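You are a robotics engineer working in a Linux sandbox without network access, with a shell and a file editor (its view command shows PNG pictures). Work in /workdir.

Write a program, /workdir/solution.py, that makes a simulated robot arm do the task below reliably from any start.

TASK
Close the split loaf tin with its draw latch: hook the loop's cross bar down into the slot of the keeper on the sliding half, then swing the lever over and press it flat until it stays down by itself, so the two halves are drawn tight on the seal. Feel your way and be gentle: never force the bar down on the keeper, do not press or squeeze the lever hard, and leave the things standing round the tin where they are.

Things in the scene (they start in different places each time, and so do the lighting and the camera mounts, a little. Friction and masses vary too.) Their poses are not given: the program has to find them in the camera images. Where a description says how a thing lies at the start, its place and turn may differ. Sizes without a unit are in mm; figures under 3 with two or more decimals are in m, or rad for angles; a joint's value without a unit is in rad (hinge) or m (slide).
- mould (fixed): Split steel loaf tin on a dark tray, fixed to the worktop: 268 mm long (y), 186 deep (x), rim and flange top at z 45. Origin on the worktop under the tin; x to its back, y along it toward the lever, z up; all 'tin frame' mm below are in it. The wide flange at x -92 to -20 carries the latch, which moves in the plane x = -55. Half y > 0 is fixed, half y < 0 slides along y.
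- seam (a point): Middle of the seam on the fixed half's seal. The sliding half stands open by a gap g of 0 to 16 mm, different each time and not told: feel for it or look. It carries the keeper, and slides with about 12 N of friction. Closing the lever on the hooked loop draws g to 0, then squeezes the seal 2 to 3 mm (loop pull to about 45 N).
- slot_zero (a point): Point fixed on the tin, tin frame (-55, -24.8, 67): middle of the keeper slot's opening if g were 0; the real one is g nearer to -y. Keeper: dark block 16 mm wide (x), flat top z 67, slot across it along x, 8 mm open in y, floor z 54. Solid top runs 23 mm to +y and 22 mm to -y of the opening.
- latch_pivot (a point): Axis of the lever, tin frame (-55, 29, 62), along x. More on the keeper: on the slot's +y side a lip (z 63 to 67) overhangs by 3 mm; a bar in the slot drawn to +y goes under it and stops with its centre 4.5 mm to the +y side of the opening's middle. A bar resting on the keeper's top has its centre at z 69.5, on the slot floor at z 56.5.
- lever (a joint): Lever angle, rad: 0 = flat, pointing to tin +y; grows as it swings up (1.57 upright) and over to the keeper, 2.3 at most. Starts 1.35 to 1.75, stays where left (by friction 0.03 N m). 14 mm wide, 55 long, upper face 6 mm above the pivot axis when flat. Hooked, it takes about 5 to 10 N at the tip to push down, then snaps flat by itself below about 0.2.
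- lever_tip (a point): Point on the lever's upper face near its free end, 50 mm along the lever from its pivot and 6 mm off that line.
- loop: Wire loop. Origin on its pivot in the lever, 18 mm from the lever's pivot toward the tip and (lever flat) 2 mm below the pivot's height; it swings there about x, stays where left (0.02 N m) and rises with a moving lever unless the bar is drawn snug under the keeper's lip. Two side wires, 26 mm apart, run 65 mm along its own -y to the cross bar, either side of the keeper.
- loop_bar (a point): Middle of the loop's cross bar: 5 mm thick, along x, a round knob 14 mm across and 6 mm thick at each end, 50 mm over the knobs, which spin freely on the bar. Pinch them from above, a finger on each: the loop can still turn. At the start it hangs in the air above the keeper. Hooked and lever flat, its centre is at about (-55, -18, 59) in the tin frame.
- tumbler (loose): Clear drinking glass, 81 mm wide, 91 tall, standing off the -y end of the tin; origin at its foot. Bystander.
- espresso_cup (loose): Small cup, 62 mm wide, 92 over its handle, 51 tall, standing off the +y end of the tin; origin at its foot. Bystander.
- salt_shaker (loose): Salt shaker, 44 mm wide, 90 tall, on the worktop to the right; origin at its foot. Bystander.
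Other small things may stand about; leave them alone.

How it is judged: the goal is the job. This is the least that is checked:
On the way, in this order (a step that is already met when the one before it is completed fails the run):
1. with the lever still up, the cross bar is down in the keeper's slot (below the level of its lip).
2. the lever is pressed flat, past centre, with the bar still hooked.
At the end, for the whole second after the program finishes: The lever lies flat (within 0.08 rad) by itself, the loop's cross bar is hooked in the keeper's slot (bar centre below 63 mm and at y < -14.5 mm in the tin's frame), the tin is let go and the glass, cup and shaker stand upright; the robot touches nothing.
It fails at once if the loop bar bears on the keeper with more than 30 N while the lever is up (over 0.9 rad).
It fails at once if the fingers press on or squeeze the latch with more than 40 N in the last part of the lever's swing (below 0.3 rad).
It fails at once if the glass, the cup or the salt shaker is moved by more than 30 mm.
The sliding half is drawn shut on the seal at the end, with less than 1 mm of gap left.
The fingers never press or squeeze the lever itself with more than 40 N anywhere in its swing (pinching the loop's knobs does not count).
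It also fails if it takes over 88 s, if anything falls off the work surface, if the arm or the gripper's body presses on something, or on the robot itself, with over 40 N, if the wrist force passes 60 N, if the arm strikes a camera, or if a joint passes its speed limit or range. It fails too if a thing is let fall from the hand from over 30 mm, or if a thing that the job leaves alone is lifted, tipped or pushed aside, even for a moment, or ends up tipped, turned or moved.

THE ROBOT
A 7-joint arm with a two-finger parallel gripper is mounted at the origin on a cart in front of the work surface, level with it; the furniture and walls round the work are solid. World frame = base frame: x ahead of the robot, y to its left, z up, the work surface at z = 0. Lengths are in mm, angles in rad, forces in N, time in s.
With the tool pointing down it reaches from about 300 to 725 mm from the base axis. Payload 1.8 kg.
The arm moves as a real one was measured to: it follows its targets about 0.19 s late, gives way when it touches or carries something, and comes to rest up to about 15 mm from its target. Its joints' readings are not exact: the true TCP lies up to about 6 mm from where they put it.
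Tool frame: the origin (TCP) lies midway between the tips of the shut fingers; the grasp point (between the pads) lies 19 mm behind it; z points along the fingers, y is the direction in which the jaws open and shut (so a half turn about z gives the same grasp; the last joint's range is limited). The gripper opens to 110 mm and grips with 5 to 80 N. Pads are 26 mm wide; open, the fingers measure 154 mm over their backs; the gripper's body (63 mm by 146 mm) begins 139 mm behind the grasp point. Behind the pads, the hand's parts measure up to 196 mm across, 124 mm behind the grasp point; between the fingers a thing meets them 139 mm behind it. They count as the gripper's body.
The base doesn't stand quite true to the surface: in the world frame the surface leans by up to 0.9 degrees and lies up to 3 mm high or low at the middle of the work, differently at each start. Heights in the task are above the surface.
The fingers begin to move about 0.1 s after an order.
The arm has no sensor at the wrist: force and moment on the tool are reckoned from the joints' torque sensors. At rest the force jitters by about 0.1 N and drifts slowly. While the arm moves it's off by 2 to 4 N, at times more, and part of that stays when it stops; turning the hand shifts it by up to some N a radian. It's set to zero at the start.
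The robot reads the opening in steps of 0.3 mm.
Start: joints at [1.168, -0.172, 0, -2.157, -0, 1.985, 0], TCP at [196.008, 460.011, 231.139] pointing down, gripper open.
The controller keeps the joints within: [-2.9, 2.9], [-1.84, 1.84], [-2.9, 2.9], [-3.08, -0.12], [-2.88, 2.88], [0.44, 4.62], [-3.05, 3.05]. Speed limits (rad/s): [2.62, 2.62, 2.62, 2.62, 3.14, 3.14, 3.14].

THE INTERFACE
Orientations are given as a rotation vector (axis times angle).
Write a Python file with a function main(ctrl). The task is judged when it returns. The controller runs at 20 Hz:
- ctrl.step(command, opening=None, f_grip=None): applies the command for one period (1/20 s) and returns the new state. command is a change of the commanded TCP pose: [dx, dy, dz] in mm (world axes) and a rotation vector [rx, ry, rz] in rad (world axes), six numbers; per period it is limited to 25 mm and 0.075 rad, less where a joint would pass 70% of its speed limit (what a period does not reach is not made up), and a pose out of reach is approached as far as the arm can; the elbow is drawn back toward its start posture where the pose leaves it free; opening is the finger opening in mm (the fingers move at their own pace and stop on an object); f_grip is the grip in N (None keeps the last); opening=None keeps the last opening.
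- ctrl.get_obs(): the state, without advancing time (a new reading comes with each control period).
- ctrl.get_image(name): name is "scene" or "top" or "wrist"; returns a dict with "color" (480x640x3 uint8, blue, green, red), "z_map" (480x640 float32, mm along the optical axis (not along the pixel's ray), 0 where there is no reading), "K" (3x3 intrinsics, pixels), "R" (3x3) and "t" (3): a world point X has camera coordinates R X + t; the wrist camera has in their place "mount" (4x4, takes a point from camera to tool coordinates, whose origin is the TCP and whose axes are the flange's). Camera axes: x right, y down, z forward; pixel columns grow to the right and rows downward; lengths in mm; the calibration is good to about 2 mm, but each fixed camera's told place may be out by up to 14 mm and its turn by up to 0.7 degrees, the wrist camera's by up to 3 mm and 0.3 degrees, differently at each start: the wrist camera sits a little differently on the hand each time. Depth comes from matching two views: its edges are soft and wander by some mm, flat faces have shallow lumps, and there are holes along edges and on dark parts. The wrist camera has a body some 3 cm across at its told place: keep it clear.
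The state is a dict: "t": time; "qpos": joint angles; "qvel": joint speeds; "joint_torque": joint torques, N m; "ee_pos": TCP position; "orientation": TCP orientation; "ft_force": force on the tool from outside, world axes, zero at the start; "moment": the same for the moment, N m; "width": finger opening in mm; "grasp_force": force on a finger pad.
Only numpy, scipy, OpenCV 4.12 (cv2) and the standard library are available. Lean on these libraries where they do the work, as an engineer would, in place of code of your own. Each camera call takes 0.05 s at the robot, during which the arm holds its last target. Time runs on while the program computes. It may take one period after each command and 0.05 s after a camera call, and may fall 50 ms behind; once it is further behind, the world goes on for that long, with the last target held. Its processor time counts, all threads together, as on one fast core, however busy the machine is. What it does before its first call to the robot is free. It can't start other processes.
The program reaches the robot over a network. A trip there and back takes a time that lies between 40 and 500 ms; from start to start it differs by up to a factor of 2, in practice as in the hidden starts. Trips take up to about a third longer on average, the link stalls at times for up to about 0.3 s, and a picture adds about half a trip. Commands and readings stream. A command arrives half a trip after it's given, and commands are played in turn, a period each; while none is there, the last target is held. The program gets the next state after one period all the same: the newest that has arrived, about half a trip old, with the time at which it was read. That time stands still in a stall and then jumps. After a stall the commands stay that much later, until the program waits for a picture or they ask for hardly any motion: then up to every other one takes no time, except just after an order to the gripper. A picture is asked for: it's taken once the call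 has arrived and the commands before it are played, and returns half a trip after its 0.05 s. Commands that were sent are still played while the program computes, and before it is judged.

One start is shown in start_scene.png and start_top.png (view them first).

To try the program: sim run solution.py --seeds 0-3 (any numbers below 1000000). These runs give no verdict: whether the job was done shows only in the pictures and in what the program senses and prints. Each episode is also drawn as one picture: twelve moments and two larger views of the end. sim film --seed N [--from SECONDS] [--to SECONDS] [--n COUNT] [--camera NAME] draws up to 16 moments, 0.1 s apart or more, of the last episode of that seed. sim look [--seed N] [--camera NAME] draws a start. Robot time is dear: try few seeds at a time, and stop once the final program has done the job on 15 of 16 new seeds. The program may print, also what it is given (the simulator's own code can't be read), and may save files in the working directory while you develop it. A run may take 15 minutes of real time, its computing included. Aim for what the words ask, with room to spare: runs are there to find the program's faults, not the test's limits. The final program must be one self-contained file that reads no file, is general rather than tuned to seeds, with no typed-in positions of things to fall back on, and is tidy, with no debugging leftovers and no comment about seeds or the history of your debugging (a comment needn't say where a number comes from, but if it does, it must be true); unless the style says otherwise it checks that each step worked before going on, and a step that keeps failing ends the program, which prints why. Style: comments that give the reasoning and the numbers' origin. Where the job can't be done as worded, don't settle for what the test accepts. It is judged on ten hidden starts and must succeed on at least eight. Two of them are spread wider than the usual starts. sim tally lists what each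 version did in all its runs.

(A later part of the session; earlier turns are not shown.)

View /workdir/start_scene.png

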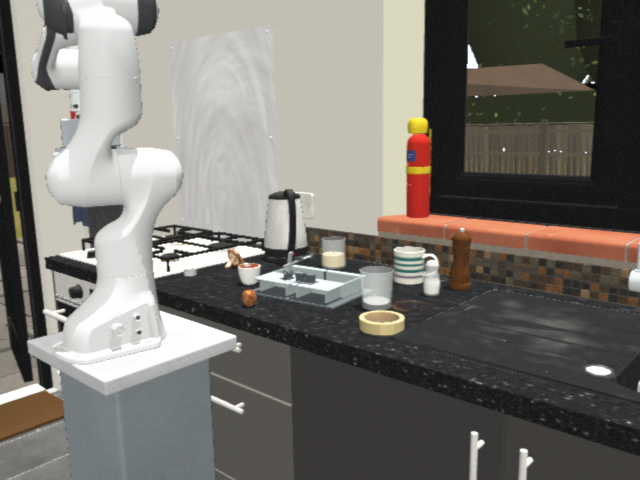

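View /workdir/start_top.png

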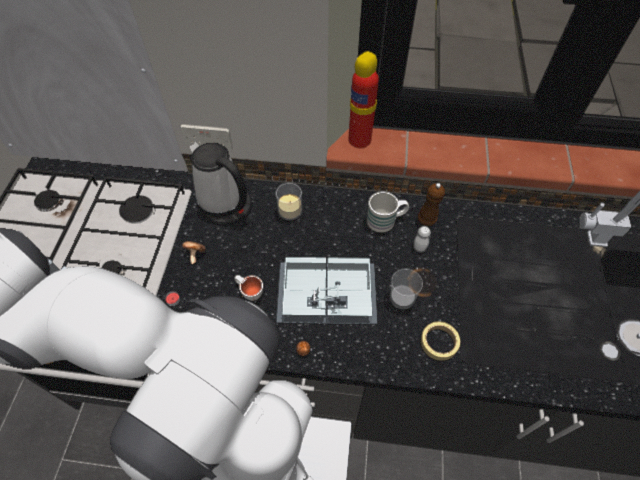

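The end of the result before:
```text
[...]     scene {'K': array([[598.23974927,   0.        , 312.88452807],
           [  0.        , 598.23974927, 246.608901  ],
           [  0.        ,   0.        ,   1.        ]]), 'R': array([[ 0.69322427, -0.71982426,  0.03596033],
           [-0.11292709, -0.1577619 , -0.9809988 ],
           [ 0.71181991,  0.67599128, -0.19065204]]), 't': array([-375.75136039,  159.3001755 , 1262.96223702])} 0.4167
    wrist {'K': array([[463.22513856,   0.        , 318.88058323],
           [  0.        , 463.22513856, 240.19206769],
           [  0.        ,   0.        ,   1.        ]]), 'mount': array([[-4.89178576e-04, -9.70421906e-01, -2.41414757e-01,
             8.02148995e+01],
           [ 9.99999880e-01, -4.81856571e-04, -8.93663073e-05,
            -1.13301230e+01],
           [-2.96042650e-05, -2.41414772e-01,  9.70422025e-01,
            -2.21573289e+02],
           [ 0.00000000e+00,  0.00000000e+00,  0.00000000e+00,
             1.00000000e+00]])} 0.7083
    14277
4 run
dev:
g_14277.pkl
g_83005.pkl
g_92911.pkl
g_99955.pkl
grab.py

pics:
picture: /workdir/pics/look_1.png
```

```bash
cd /workdir; cat > dev/v1.py <<'E'
import numpy as np,pickle,glob,cv2
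def cloud(im):
    K=im['K'];z=im['z_map'];v,u=np.mgrid[:480,:640]
    P=np.dstack([(u-K[0,2])/K[0,0]*z,(v-K[1,2])/K[1,1]*z,z])
    return (P-im['t'])@im['R']
rows=[]
for f in ['99955','83005','92911','14277']:
    d=pickle.load(open(f'dev/g_{f}.pkl','rb'));im=d['top'];W=cloud(im)
    h=cv2.applyColorMap(np.clip((W[...,2]+20)*255/140,0,255).astype(np.uint8),cv2.COLORMAP_JET);h[im['z_map']==0]=0
    rows.append(cv2.resize(np.hstack([im['color'][190:390,200:480],h[190:390,200:480]]),None,fx=1.7,fy=1.7))
cv2.imwrite('dev/a.png',np.vstack([np.hstack(rows[:2]),np.hstack(rows[2:])]))
E
python3 dev/v1.py
```

View /workdir/dev/a.png

View /workdir/pics/look_1.png

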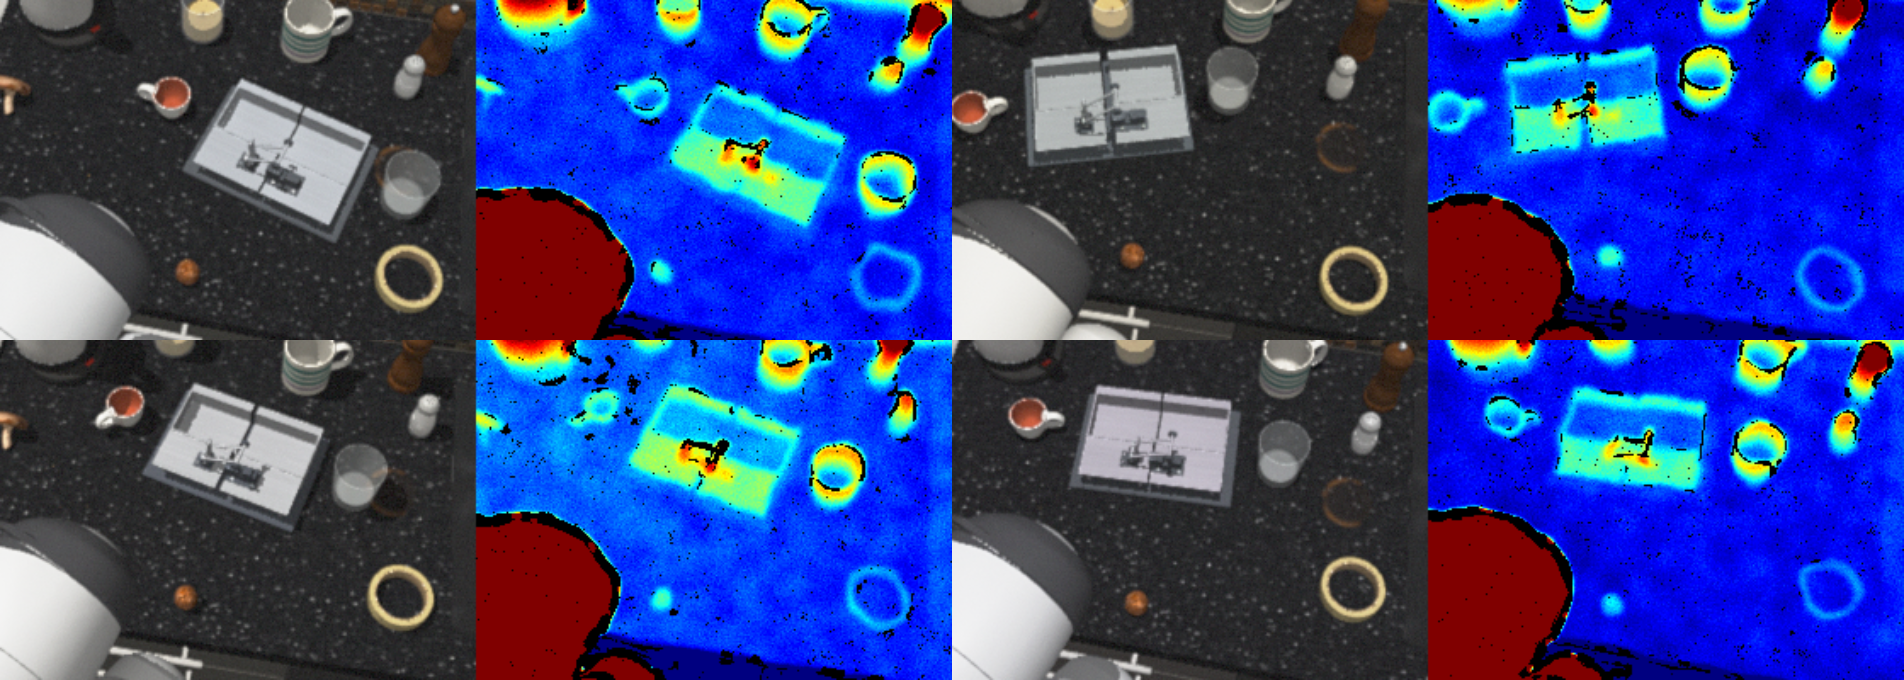

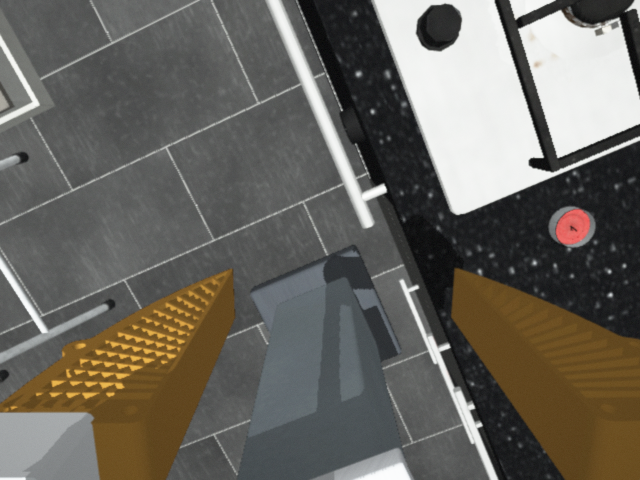

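```bash
cd /workdir; cat > dev/coarse.py <<'E'
import numpy as np, cv2
from scipy.spatial.transform import Rotation as Rot
def cloud(im,R,t):
    K=im['K'];z=im['z_map'];v,u=np.mgrid[:480,:640]
    P=np.dstack([(u-K[0,2])/K[0,0]*z,(v-K[1,2])/K[1,1]*z,z])
    return ((P-t)@R)[z>0]
def find_tin(im):
    P=cloud(im,im['R'],im['t'])
    P=P[(P[:,0]>250)&(P[:,0]<900)&(abs(P[:,1])<450)&(P[:,2]>-40)&(P[:,2]<150)]
    A=np.c_[P[:,:2],np.ones(len(P))]
    c=np.array([0,0,np.percentile(P[:,2],35)])
    for tol in (20,12,8,5):
        k=abs(P[:,2]-A@c)<tol
        c=np.linalg.lstsq(A[k][::5],P[k,2][::5],rcond=None)[0]
    h=P[:,2]-A@c
    cell=5.;rng=[[250,900],[-450,450]];bins=(130,180)
    n=np.histogram2d(P[:,0],P[:,1],bins,rng)[0]
    hi=np.histogram2d(P[:,0],P[:,1],bins,rng,weights=(abs(h-45)<10)*1.)[0]
    lo=np.histogram2d(P[:,0],P[:,1],bins,rng,weights=(h<25)*1.)[0]
    M=((hi-lo)/np.maximum(n,1)).astype(np.float32)
    gx,gy=np.mgrid[-40:41,-40:41]*cell
    best=[]
    for yaw in np.radians(np.arange(-90,91,2)):
        x=gx*np.cos(yaw)+gy*np.sin(yaw);y=-gx*np.sin(yaw)+gy*np.cos(yaw)
        T=np.zeros(gx.shape,np.float32)
        T[(abs(x)<115)&(abs(y)<160)]=-.5
        T[(abs(x)<93)&(abs(y)<137)]=1
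        T[(x>-20)&(x<80)&(abs(y)<122)]=-.5
        S=cv2.filter2D(M,-1,T,borderType=cv2.BORDER_CONSTANT)/abs(T).sum()
        i,j=np.unravel_index(S.argmax(),S.shape)
        best.append((S[i,j],250+(i+.5)*cell,-450+(j+.5)*cell,yaw))
    return max(best),c
if __name__=="__main__":
    import pickle,time
    for f in ['99955','83005','92911','14277']:
        d=pickle.load(open(f'dev/g_{f}.pkl','rb'));t=time.time();print(find_tin(d['top']),time.time()-t)
E
python3 dev/coarse.py
```

```text
((np.float32(0.44641292), np.float64(552.5), np.float64(-122.5), np.float64(-0.3141592653589793)), array([-2.54930808e-04,  9.17495064e-03,  3.20519143e+00])) 0.28705596923828125
((np.float32(0.42548126), np.float64(557.5), np.float64(92.5), np.float64(0.3141592653589793)), array([-0.0147944 ,  0.00670956,  5.53804755])) 0.2947075366973877
((np.float32(0.4253648), np.float64(597.5), np.float64(-47.5), np.float64(-0.24434609527920614)), array([0.00901045, 0.01341582, 4.39696184])) 0.32119131088256836
((np.float32(0.39225304), np.float64(602.5), np.float64(-17.5), np.float64(0.03490658503988659)), array([ 1.41504807e-02, -3.82266293e-03, -1.08314768e+01])) 0.3404865264892578
```

```bash
cd /workdir; sed '/^if __name__/,$d' dev/coarse.py > dev/ex1.py; cat >> dev/ex1.py <<'E'
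import pickle
class Arm:
    def __init__(s,c):
        s.c=c;s.o=c.get_obs();s.p=np.array(s.o['ee_pos']);s.r=Rot.from_rotvec(s.o['orientation']);s.log=[]
    def step(s,p,r=None,**k):
        r=s.r if r is None else r
        s.o=s.c.step(np.r_[p-s.p,(r*s.r.inv()).as_rotvec()],**k);s.p=np.array(p);s.r=r
        s.log.append(np.r_[s.o['t'],s.p,s.o['ee_pos'],s.o['ft_force'],(Rot.from_rotvec(s.o['orientation'])*r.inv()).as_rotvec(),s.o['width'],s.o['qpos']])
    def move(s,p,r=None,v=200,w=.8,**k):
        r=s.r if r is None else r
        p0,r0=s.p,s.r;d=(r*r0.inv()).as_rotvec()
        n=int(np.ceil(max(np.linalg.norm(p-p0)/v,np.linalg.norm(d)/w,.1)*20*1.5))
        for i in range(1,n+1):
            a=i/n;a=a*a*(3-2*a)
            s.step(p0+a*(p-p0),Rot.from_rotvec(a*d)*r0,**k)
    def wait(s,t,**k):
        for _ in range(int(t*20)):s.step(s.p,**k)
def down(yaw): return Rot.from_euler('z',yaw)*Rot.from_euler('x',np.pi)
def main(ctrl):
    a=Arm(ctrl);top=ctrl.get_image('top')
    (sc,x,y,yaw),c=find_tin(top);print(sc,x,y,yaw,c)
    Rt=Rot.from_euler('z',yaw);T=lambda *p:Rt.apply(p)+[x,y,0]
    ims=[]
    def snap(n):
        a.wait(.8);im=ctrl.get_image('wrist');a.wait(.1);im['o']=a.o;im['n']=n;ims.append(im)
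        print(n,a.o['t'],(a.o['ee_pos']-a.p).round(1),a.o['ft_force'].round(1),a.o['qpos'].round(2),a.o['width'],a.log[-1][10:13].round(3))
    a.move(T(-55,-20,260),down(yaw+np.pi/2),v=300);snap('L260')
    a.move(T(-55,-20,160),opening=66);snap('L160')
    a.move(T(-55,-35,135));snap('L135')
    a.move(T(-55,-20,160),down(yaw));snap('F160')
    a.move(T(-55,-20,160),down(yaw-np.pi/2));snap('K160')
    a.move(T(-55,-35,135));snap('K135')
    a.move(T(-55,-35,160),opening=0);a.wait(.5);snap('K160c')
    a.wait(1.5,opening=50);snap('K160o')
    for d in ([3,0,0],[3,0,0],[-3,0,0],[-3,0,0],[0,3,0],[0,3,0],[0,-3,0],[0,-3,0],[0,0,3],[0,0,3],[0,0,-3],[0,0,-3]):
        a.move(a.p+d,v=30);a.wait(1.2);print(d,(a.o['ee_pos']-a.p).round(1),a.o['ft_force'].round(1))
    pickle.dump(dict(ims=ims,log=np.array(a.log),tin=(x,y,yaw),top=top),open(f"/workdir/dev/e1_{int(abs(top['t'][0]*1000))%100000}.pkl",'wb'))
E
sim run dev/ex1.py --seeds 0-1
```

```text
seed 0: ran (39.93 s, 0.12 s of it while the program computed)
  peaks (forces smoothed over 0.04 s; joint_speed as a share of its limit): {'wrist_N': 1.36, 'joint_speed': 0.26}
  printed:
    0.44641292 552.5 -122.5 -0.3141592653589793 [-2.54930808e-04  9.17495064e-03  3.20519143e+00]
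    L260 4.75 [-3.7 -1.5 -0.6] [-1.8  0.9 -0.7] [ 0.2  -0.19 -0.42 -2.09 -0.1   1.92 -1.43] 110.376 [-0.014 -0.004 -0.005]
    L160 6.675 [-3.  -3.1 -0.3] [-0.8  1.8 -1.1] [ 0.   -0.08 -0.24 -2.24 -0.05  2.15 -1.47] 65.99199999999999 [-0.016  0.015 -0.005]
    L135 8.0583 [-3.4 -2.6  1.6] [ 0.6  0.9 -1.3] [-0.09 -0.05 -0.18 -2.27 -0.03  2.21 -1.5 ] 65.99199999999999 [-0.015  0.014 -0.004]
    F160 12.2 [ 5.3 -6.1 -5.4] [ 4.3 -7.7 -2.2] [-0.22 -0.07 -0.03 -2.25 -0.02  2.2   0.06] 65.99199999999999 [-0.018 -0.014  0.021]
    K160 16.3083 [ 4.6 -6.1 -5.6] [ -3.  -15.5  -0.9] [-0.27 -0.07  0.02 -2.25 -0.01  2.2   1.62] 65.99199999999999 [-0.016 -0.012  0.021]
    K135 17.725 [-3.8 -1.7  1.6] [ -3.  -15.2  -0. ] [-0.28 -0.05  0.   -2.27 -0.01  2.21  1.62] 65.99199999999999 [-0.008  0.015 -0.003]
    K160c 19.6083 [ 4.9 -4.2 -3.4] [ -2.5 -16.   -0.5] [-0.28 -0.08  0.   -2.25 -0.01  2.19  1.62] 0.584 [-0.016 -0.013 -0.003]
    K160o 22.15 [ 4.9 -4.2 -3.4] [ -2.5 -15.8  -0.4] [-0.28 -0.08  0.   -2.25 -0.01  2.19  1.62] 49.931999999999995 [-0.016 -0.013 -0.003]
    [3, 0, 0] [ 1.9 -4.2 -3.4] [ -2.4 -15.8  -0.4]
    [3, 0, 0] [ 0.7 -4.7 -1.8] [ -1.7 -15.8  -0.8]
    [-3, 0, 0] [ 3.3 -4.6 -1.9] [ -1.6 -15.8  -0.6]
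    [-3, 0, 0] [ 5.6 -4.4 -2.1] [ -1.6 -16.2  -0.8]
    [0, 3, 0] [ 5.5 -7.4 -2.1] [ -1.6 -16.1  -0.6]
    [0, 3, 0] [ 5.9 -8.2 -2.2] [ -2.  -15.6  -1.4]
    [0, -3, 0] [ 5.9 -5.2 -2.2] [ -1.8 -15.5  -1. ]
    [0, -3, 0] [ 5.5 -3.5 -2.2] [ -2.4 -14.8  -0.9]
    [0, 0, 3] [ 5.3 -3.5 -5.2] [ -2.5 -14.6  -1.1]
    [0, 0, 3] [ 4.8 -3.4 -5.6] [ -2.2 -14.6  -1.9]
    [0, 0, -3] [ 4.8 -3.3 -2.7] [ -2.3 -14.5  -1.8]
    [0, 0, -3] [ 4.8 -3.4  0.3] [ -2.2 -14.6  -1.8]
seed 1: ran (40.73 s, 0.1 s of it while the program computed)
  peaks (forces smoothed over 0.04 s; joint_speed as a share of its limit): {'wrist_N': 1.42, 'joint_speed': 0.31}
  printed:
    0.42548126 557.5 92.5 0.3141592653589793 [-0.0147944   0.00670956  5.53804755]
    L260 4.325 [ 2.5 -2.6 -1.7] [ 1.7  5.7 -1.2] [ 0.51 -0.17 -0.37 -2.08 -0.08  1.94 -1.71] 110.376 [-0.009 -0.027 -0.006]
    L160 6.375 [-2.1 -4.7 -0.9] [0.8 3.6 0.6] [ 0.33 -0.06 -0.22 -2.22 -0.04  2.15 -1.74] 65.99199999999999 [-0.02   0.009 -0.006]
    L135 8.0333 [-2.8 -4.5  1.2] [1.6 2.9 0.9] [ 0.24 -0.03 -0.16 -2.25 -0.03  2.21 -1.78] 65.99199999999999 [-0.019  0.008 -0.004]
    F160 12.2333 [ 7.1 -4.4 -5.3] [-2.7 -1.3 -0.7] [ 0.14 -0.06 -0.03 -2.24 -0.02  2.2  -0.22] 65.99199999999999 [-0.012 -0.019  0.02 ]
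    K160 16.5417 [ 6.5 -4.9 -5.5] [-8.5  5.2 -1.1] [ 0.1  -0.06  0.01 -2.24 -0.02  2.2   1.35] 65.99199999999999 [-0.011 -0.017  0.021]
    K135 18.1 [-3.  -3.7  1.4] [-7.   6.6  0.1] [ 0.08 -0.03  0.   -2.24 -0.02  2.21  1.35] 65.99199999999999 [-0.013  0.011 -0.003]
    K160c 20.1333 [ 6.3 -3.  -3.3] [-6.9  3.9 -0.3] [ 0.08 -0.05  0.   -2.22 -0.02  2.19  1.35] 0.584 [-0.011 -0.018 -0.004]
    K160o 22.9083 [ 6.3 -3.  -3.3] [-6.8  3.8 -0.1] [ 0.08 -0.05  0.   -2.22 -0.02  2.19  1.35] 49.931999999999995 [-0.011 -0.018 -0.004]
    [3, 0, 0] [ 3.3 -3.  -3.3] [-6.8  3.9 -0.1]
    [3, 0, 0] [ 2.2 -2.9 -1.5] [-6.7  4.5  0.1]
    [-3, 0, 0] [ 4.7 -2.9 -1.6] [-6.9  4.6 -0.3]
    [-3, 0, 0] [ 7.1 -3.  -1.8] [-7.1  4.6 -0.6]
    [0, 3, 0] [ 7.1 -6.  -1.8] [-6.9  4.6 -0.6]
    [0, 3, 0] [ 6.9 -6.6 -1.8] [-6.7  6.4 -0.8]
    [0, -3, 0] [ 6.9 -3.6 -1.8] [-7.   6.4 -1. ]
    [0, -3, 0] [ 7.  -2.2 -1.8] [-7.8  6.  -0.4]
    [0, 0, 3] [ 6.4 -2.3 -5. ] [-7.8  5.8  0.1]
    [0, 0, 3] [ 5.9 -2.3 -5.6] [-8.4  6.3  0.5]
    [0, 0, -3] [ 5.9 -2.4 -2.6] [-8.2  6.   0.5]
    [0, 0, -3] [ 5.9 -2.3  0.4] [-8.2  6.2  0.5]
seed 0 drawn, picture: /workdir/pics/film_6_0.png
seed 1 drawn, picture: /workdir/pics/film_6_1.png
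2 run
```

```bash
cd /workdir; cat > dev/v2.py <<'E'
import numpy as np,pickle,cv2,sys
d=pickle.load(open(sys.argv[1],'rb'))
ims=[i['color'] for i in d['ims']]
while len(ims)%3: ims.append(ims[0]*0)
cv2.imwrite('dev/a.png',np.vstack([np.hstack(ims[i:i+3]) for i in range(0,len(ims),3)]))
E
python3 dev/v2.py dev/e1_99955.pkl
```

View /workdir/dev/a.png

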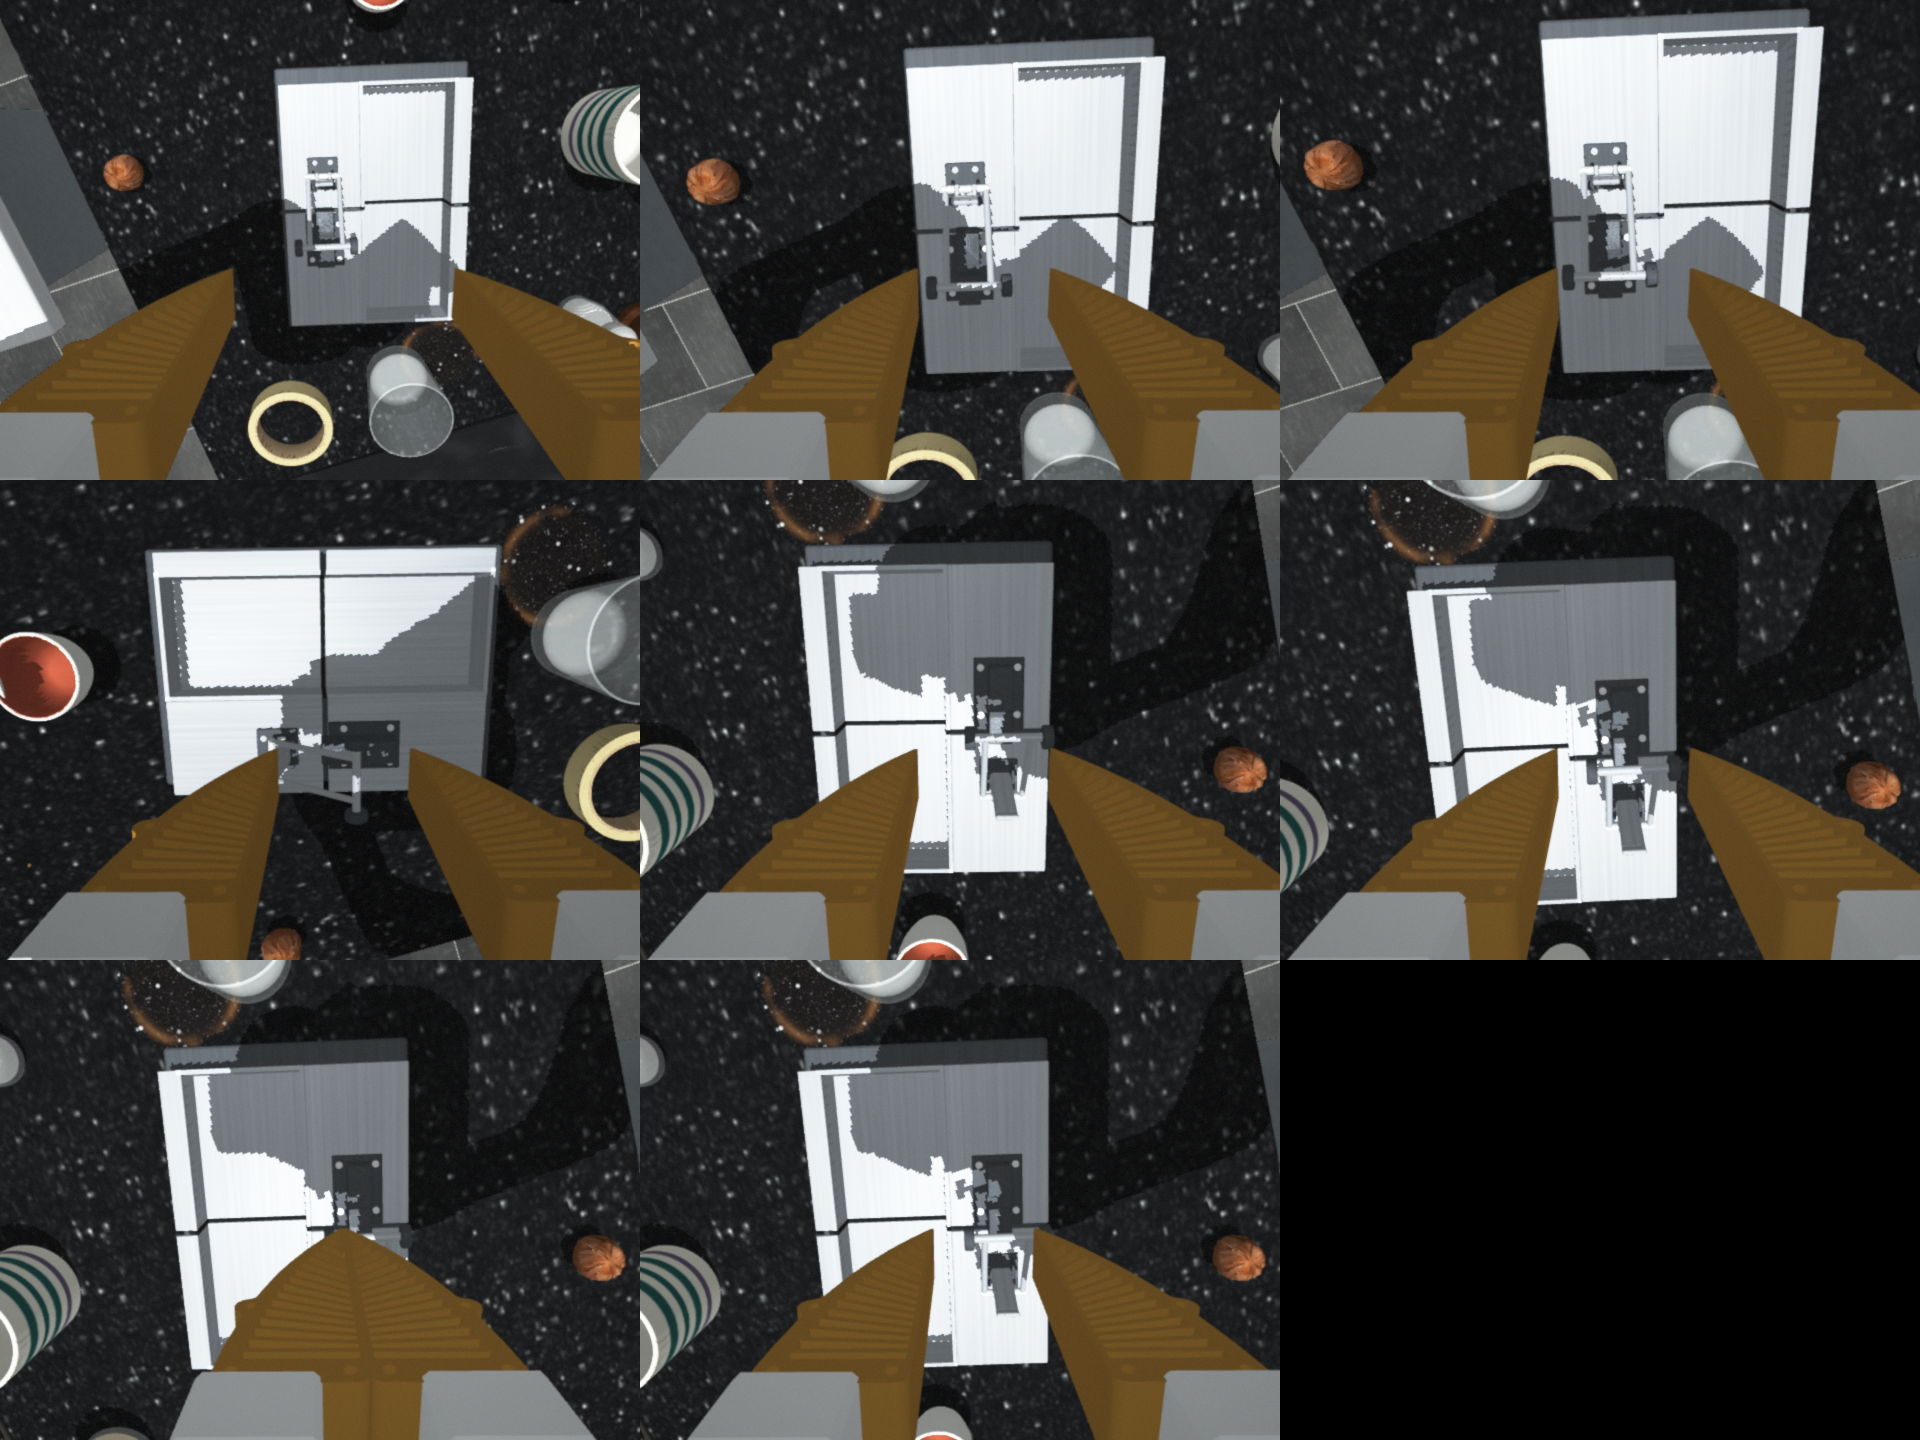

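```bash
cd /workdir; cat > dev/v3.py <<'E'
import numpy as np,pickle,cv2,sys
from scipy.spatial.transform import Rotation as Rot
rows=[]
for f in ['99955','83005']:
  d=pickle.load(open(f'dev/e1_{f}.pkl','rb'))
  row=[];row2=[]
  for k in (2,3,5):
    im=d['ims'][k];o=im['o'];T=np.eye(4);T[:3,:3]=Rot.from_rotvec(o['orientation']).as_matrix();T[:3,3]=o['ee_pos'];T=T@im['mount']
    K=im['K'];z=im['z_map'];v,u=np.mgrid[:480,:640]
    P=np.dstack([(u-K[0,2])/K[0,0]*z,(v-K[1,2])/K[1,1]*z,z])@T[:3,:3].T+T[:3,3]
    h=cv2.applyColorMap(np.clip((P[...,2]-20)*255/120,0,255).astype(np.uint8),cv2.COLORMAP_JET);h[z==0]=0
    sl=np.s_[130:330,250:410] if k==2 else np.s_[200:400,250:410] if k==3 else np.s_[185:385,260:420]
    c=(255*(im['color'][sl]/255.)**.6).astype(np.uint8)
    row.append(cv2.resize(c,None,fx=4,fy=4,interpolation=cv2.INTER_CUBIC));row2.append(cv2.resize(h[sl],None,fx=4,fy=4,interpolation=0))
  cv2.imwrite(f'dev/a_{f}.png',np.vstack([np.hstack(row),np.hstack(row2)]))
E
python3 dev/v3.py
```

View /workdir/dev/a_99955.png

View /workdir/dev/a_83005.png

View /workdir/pics/film_6_1.png

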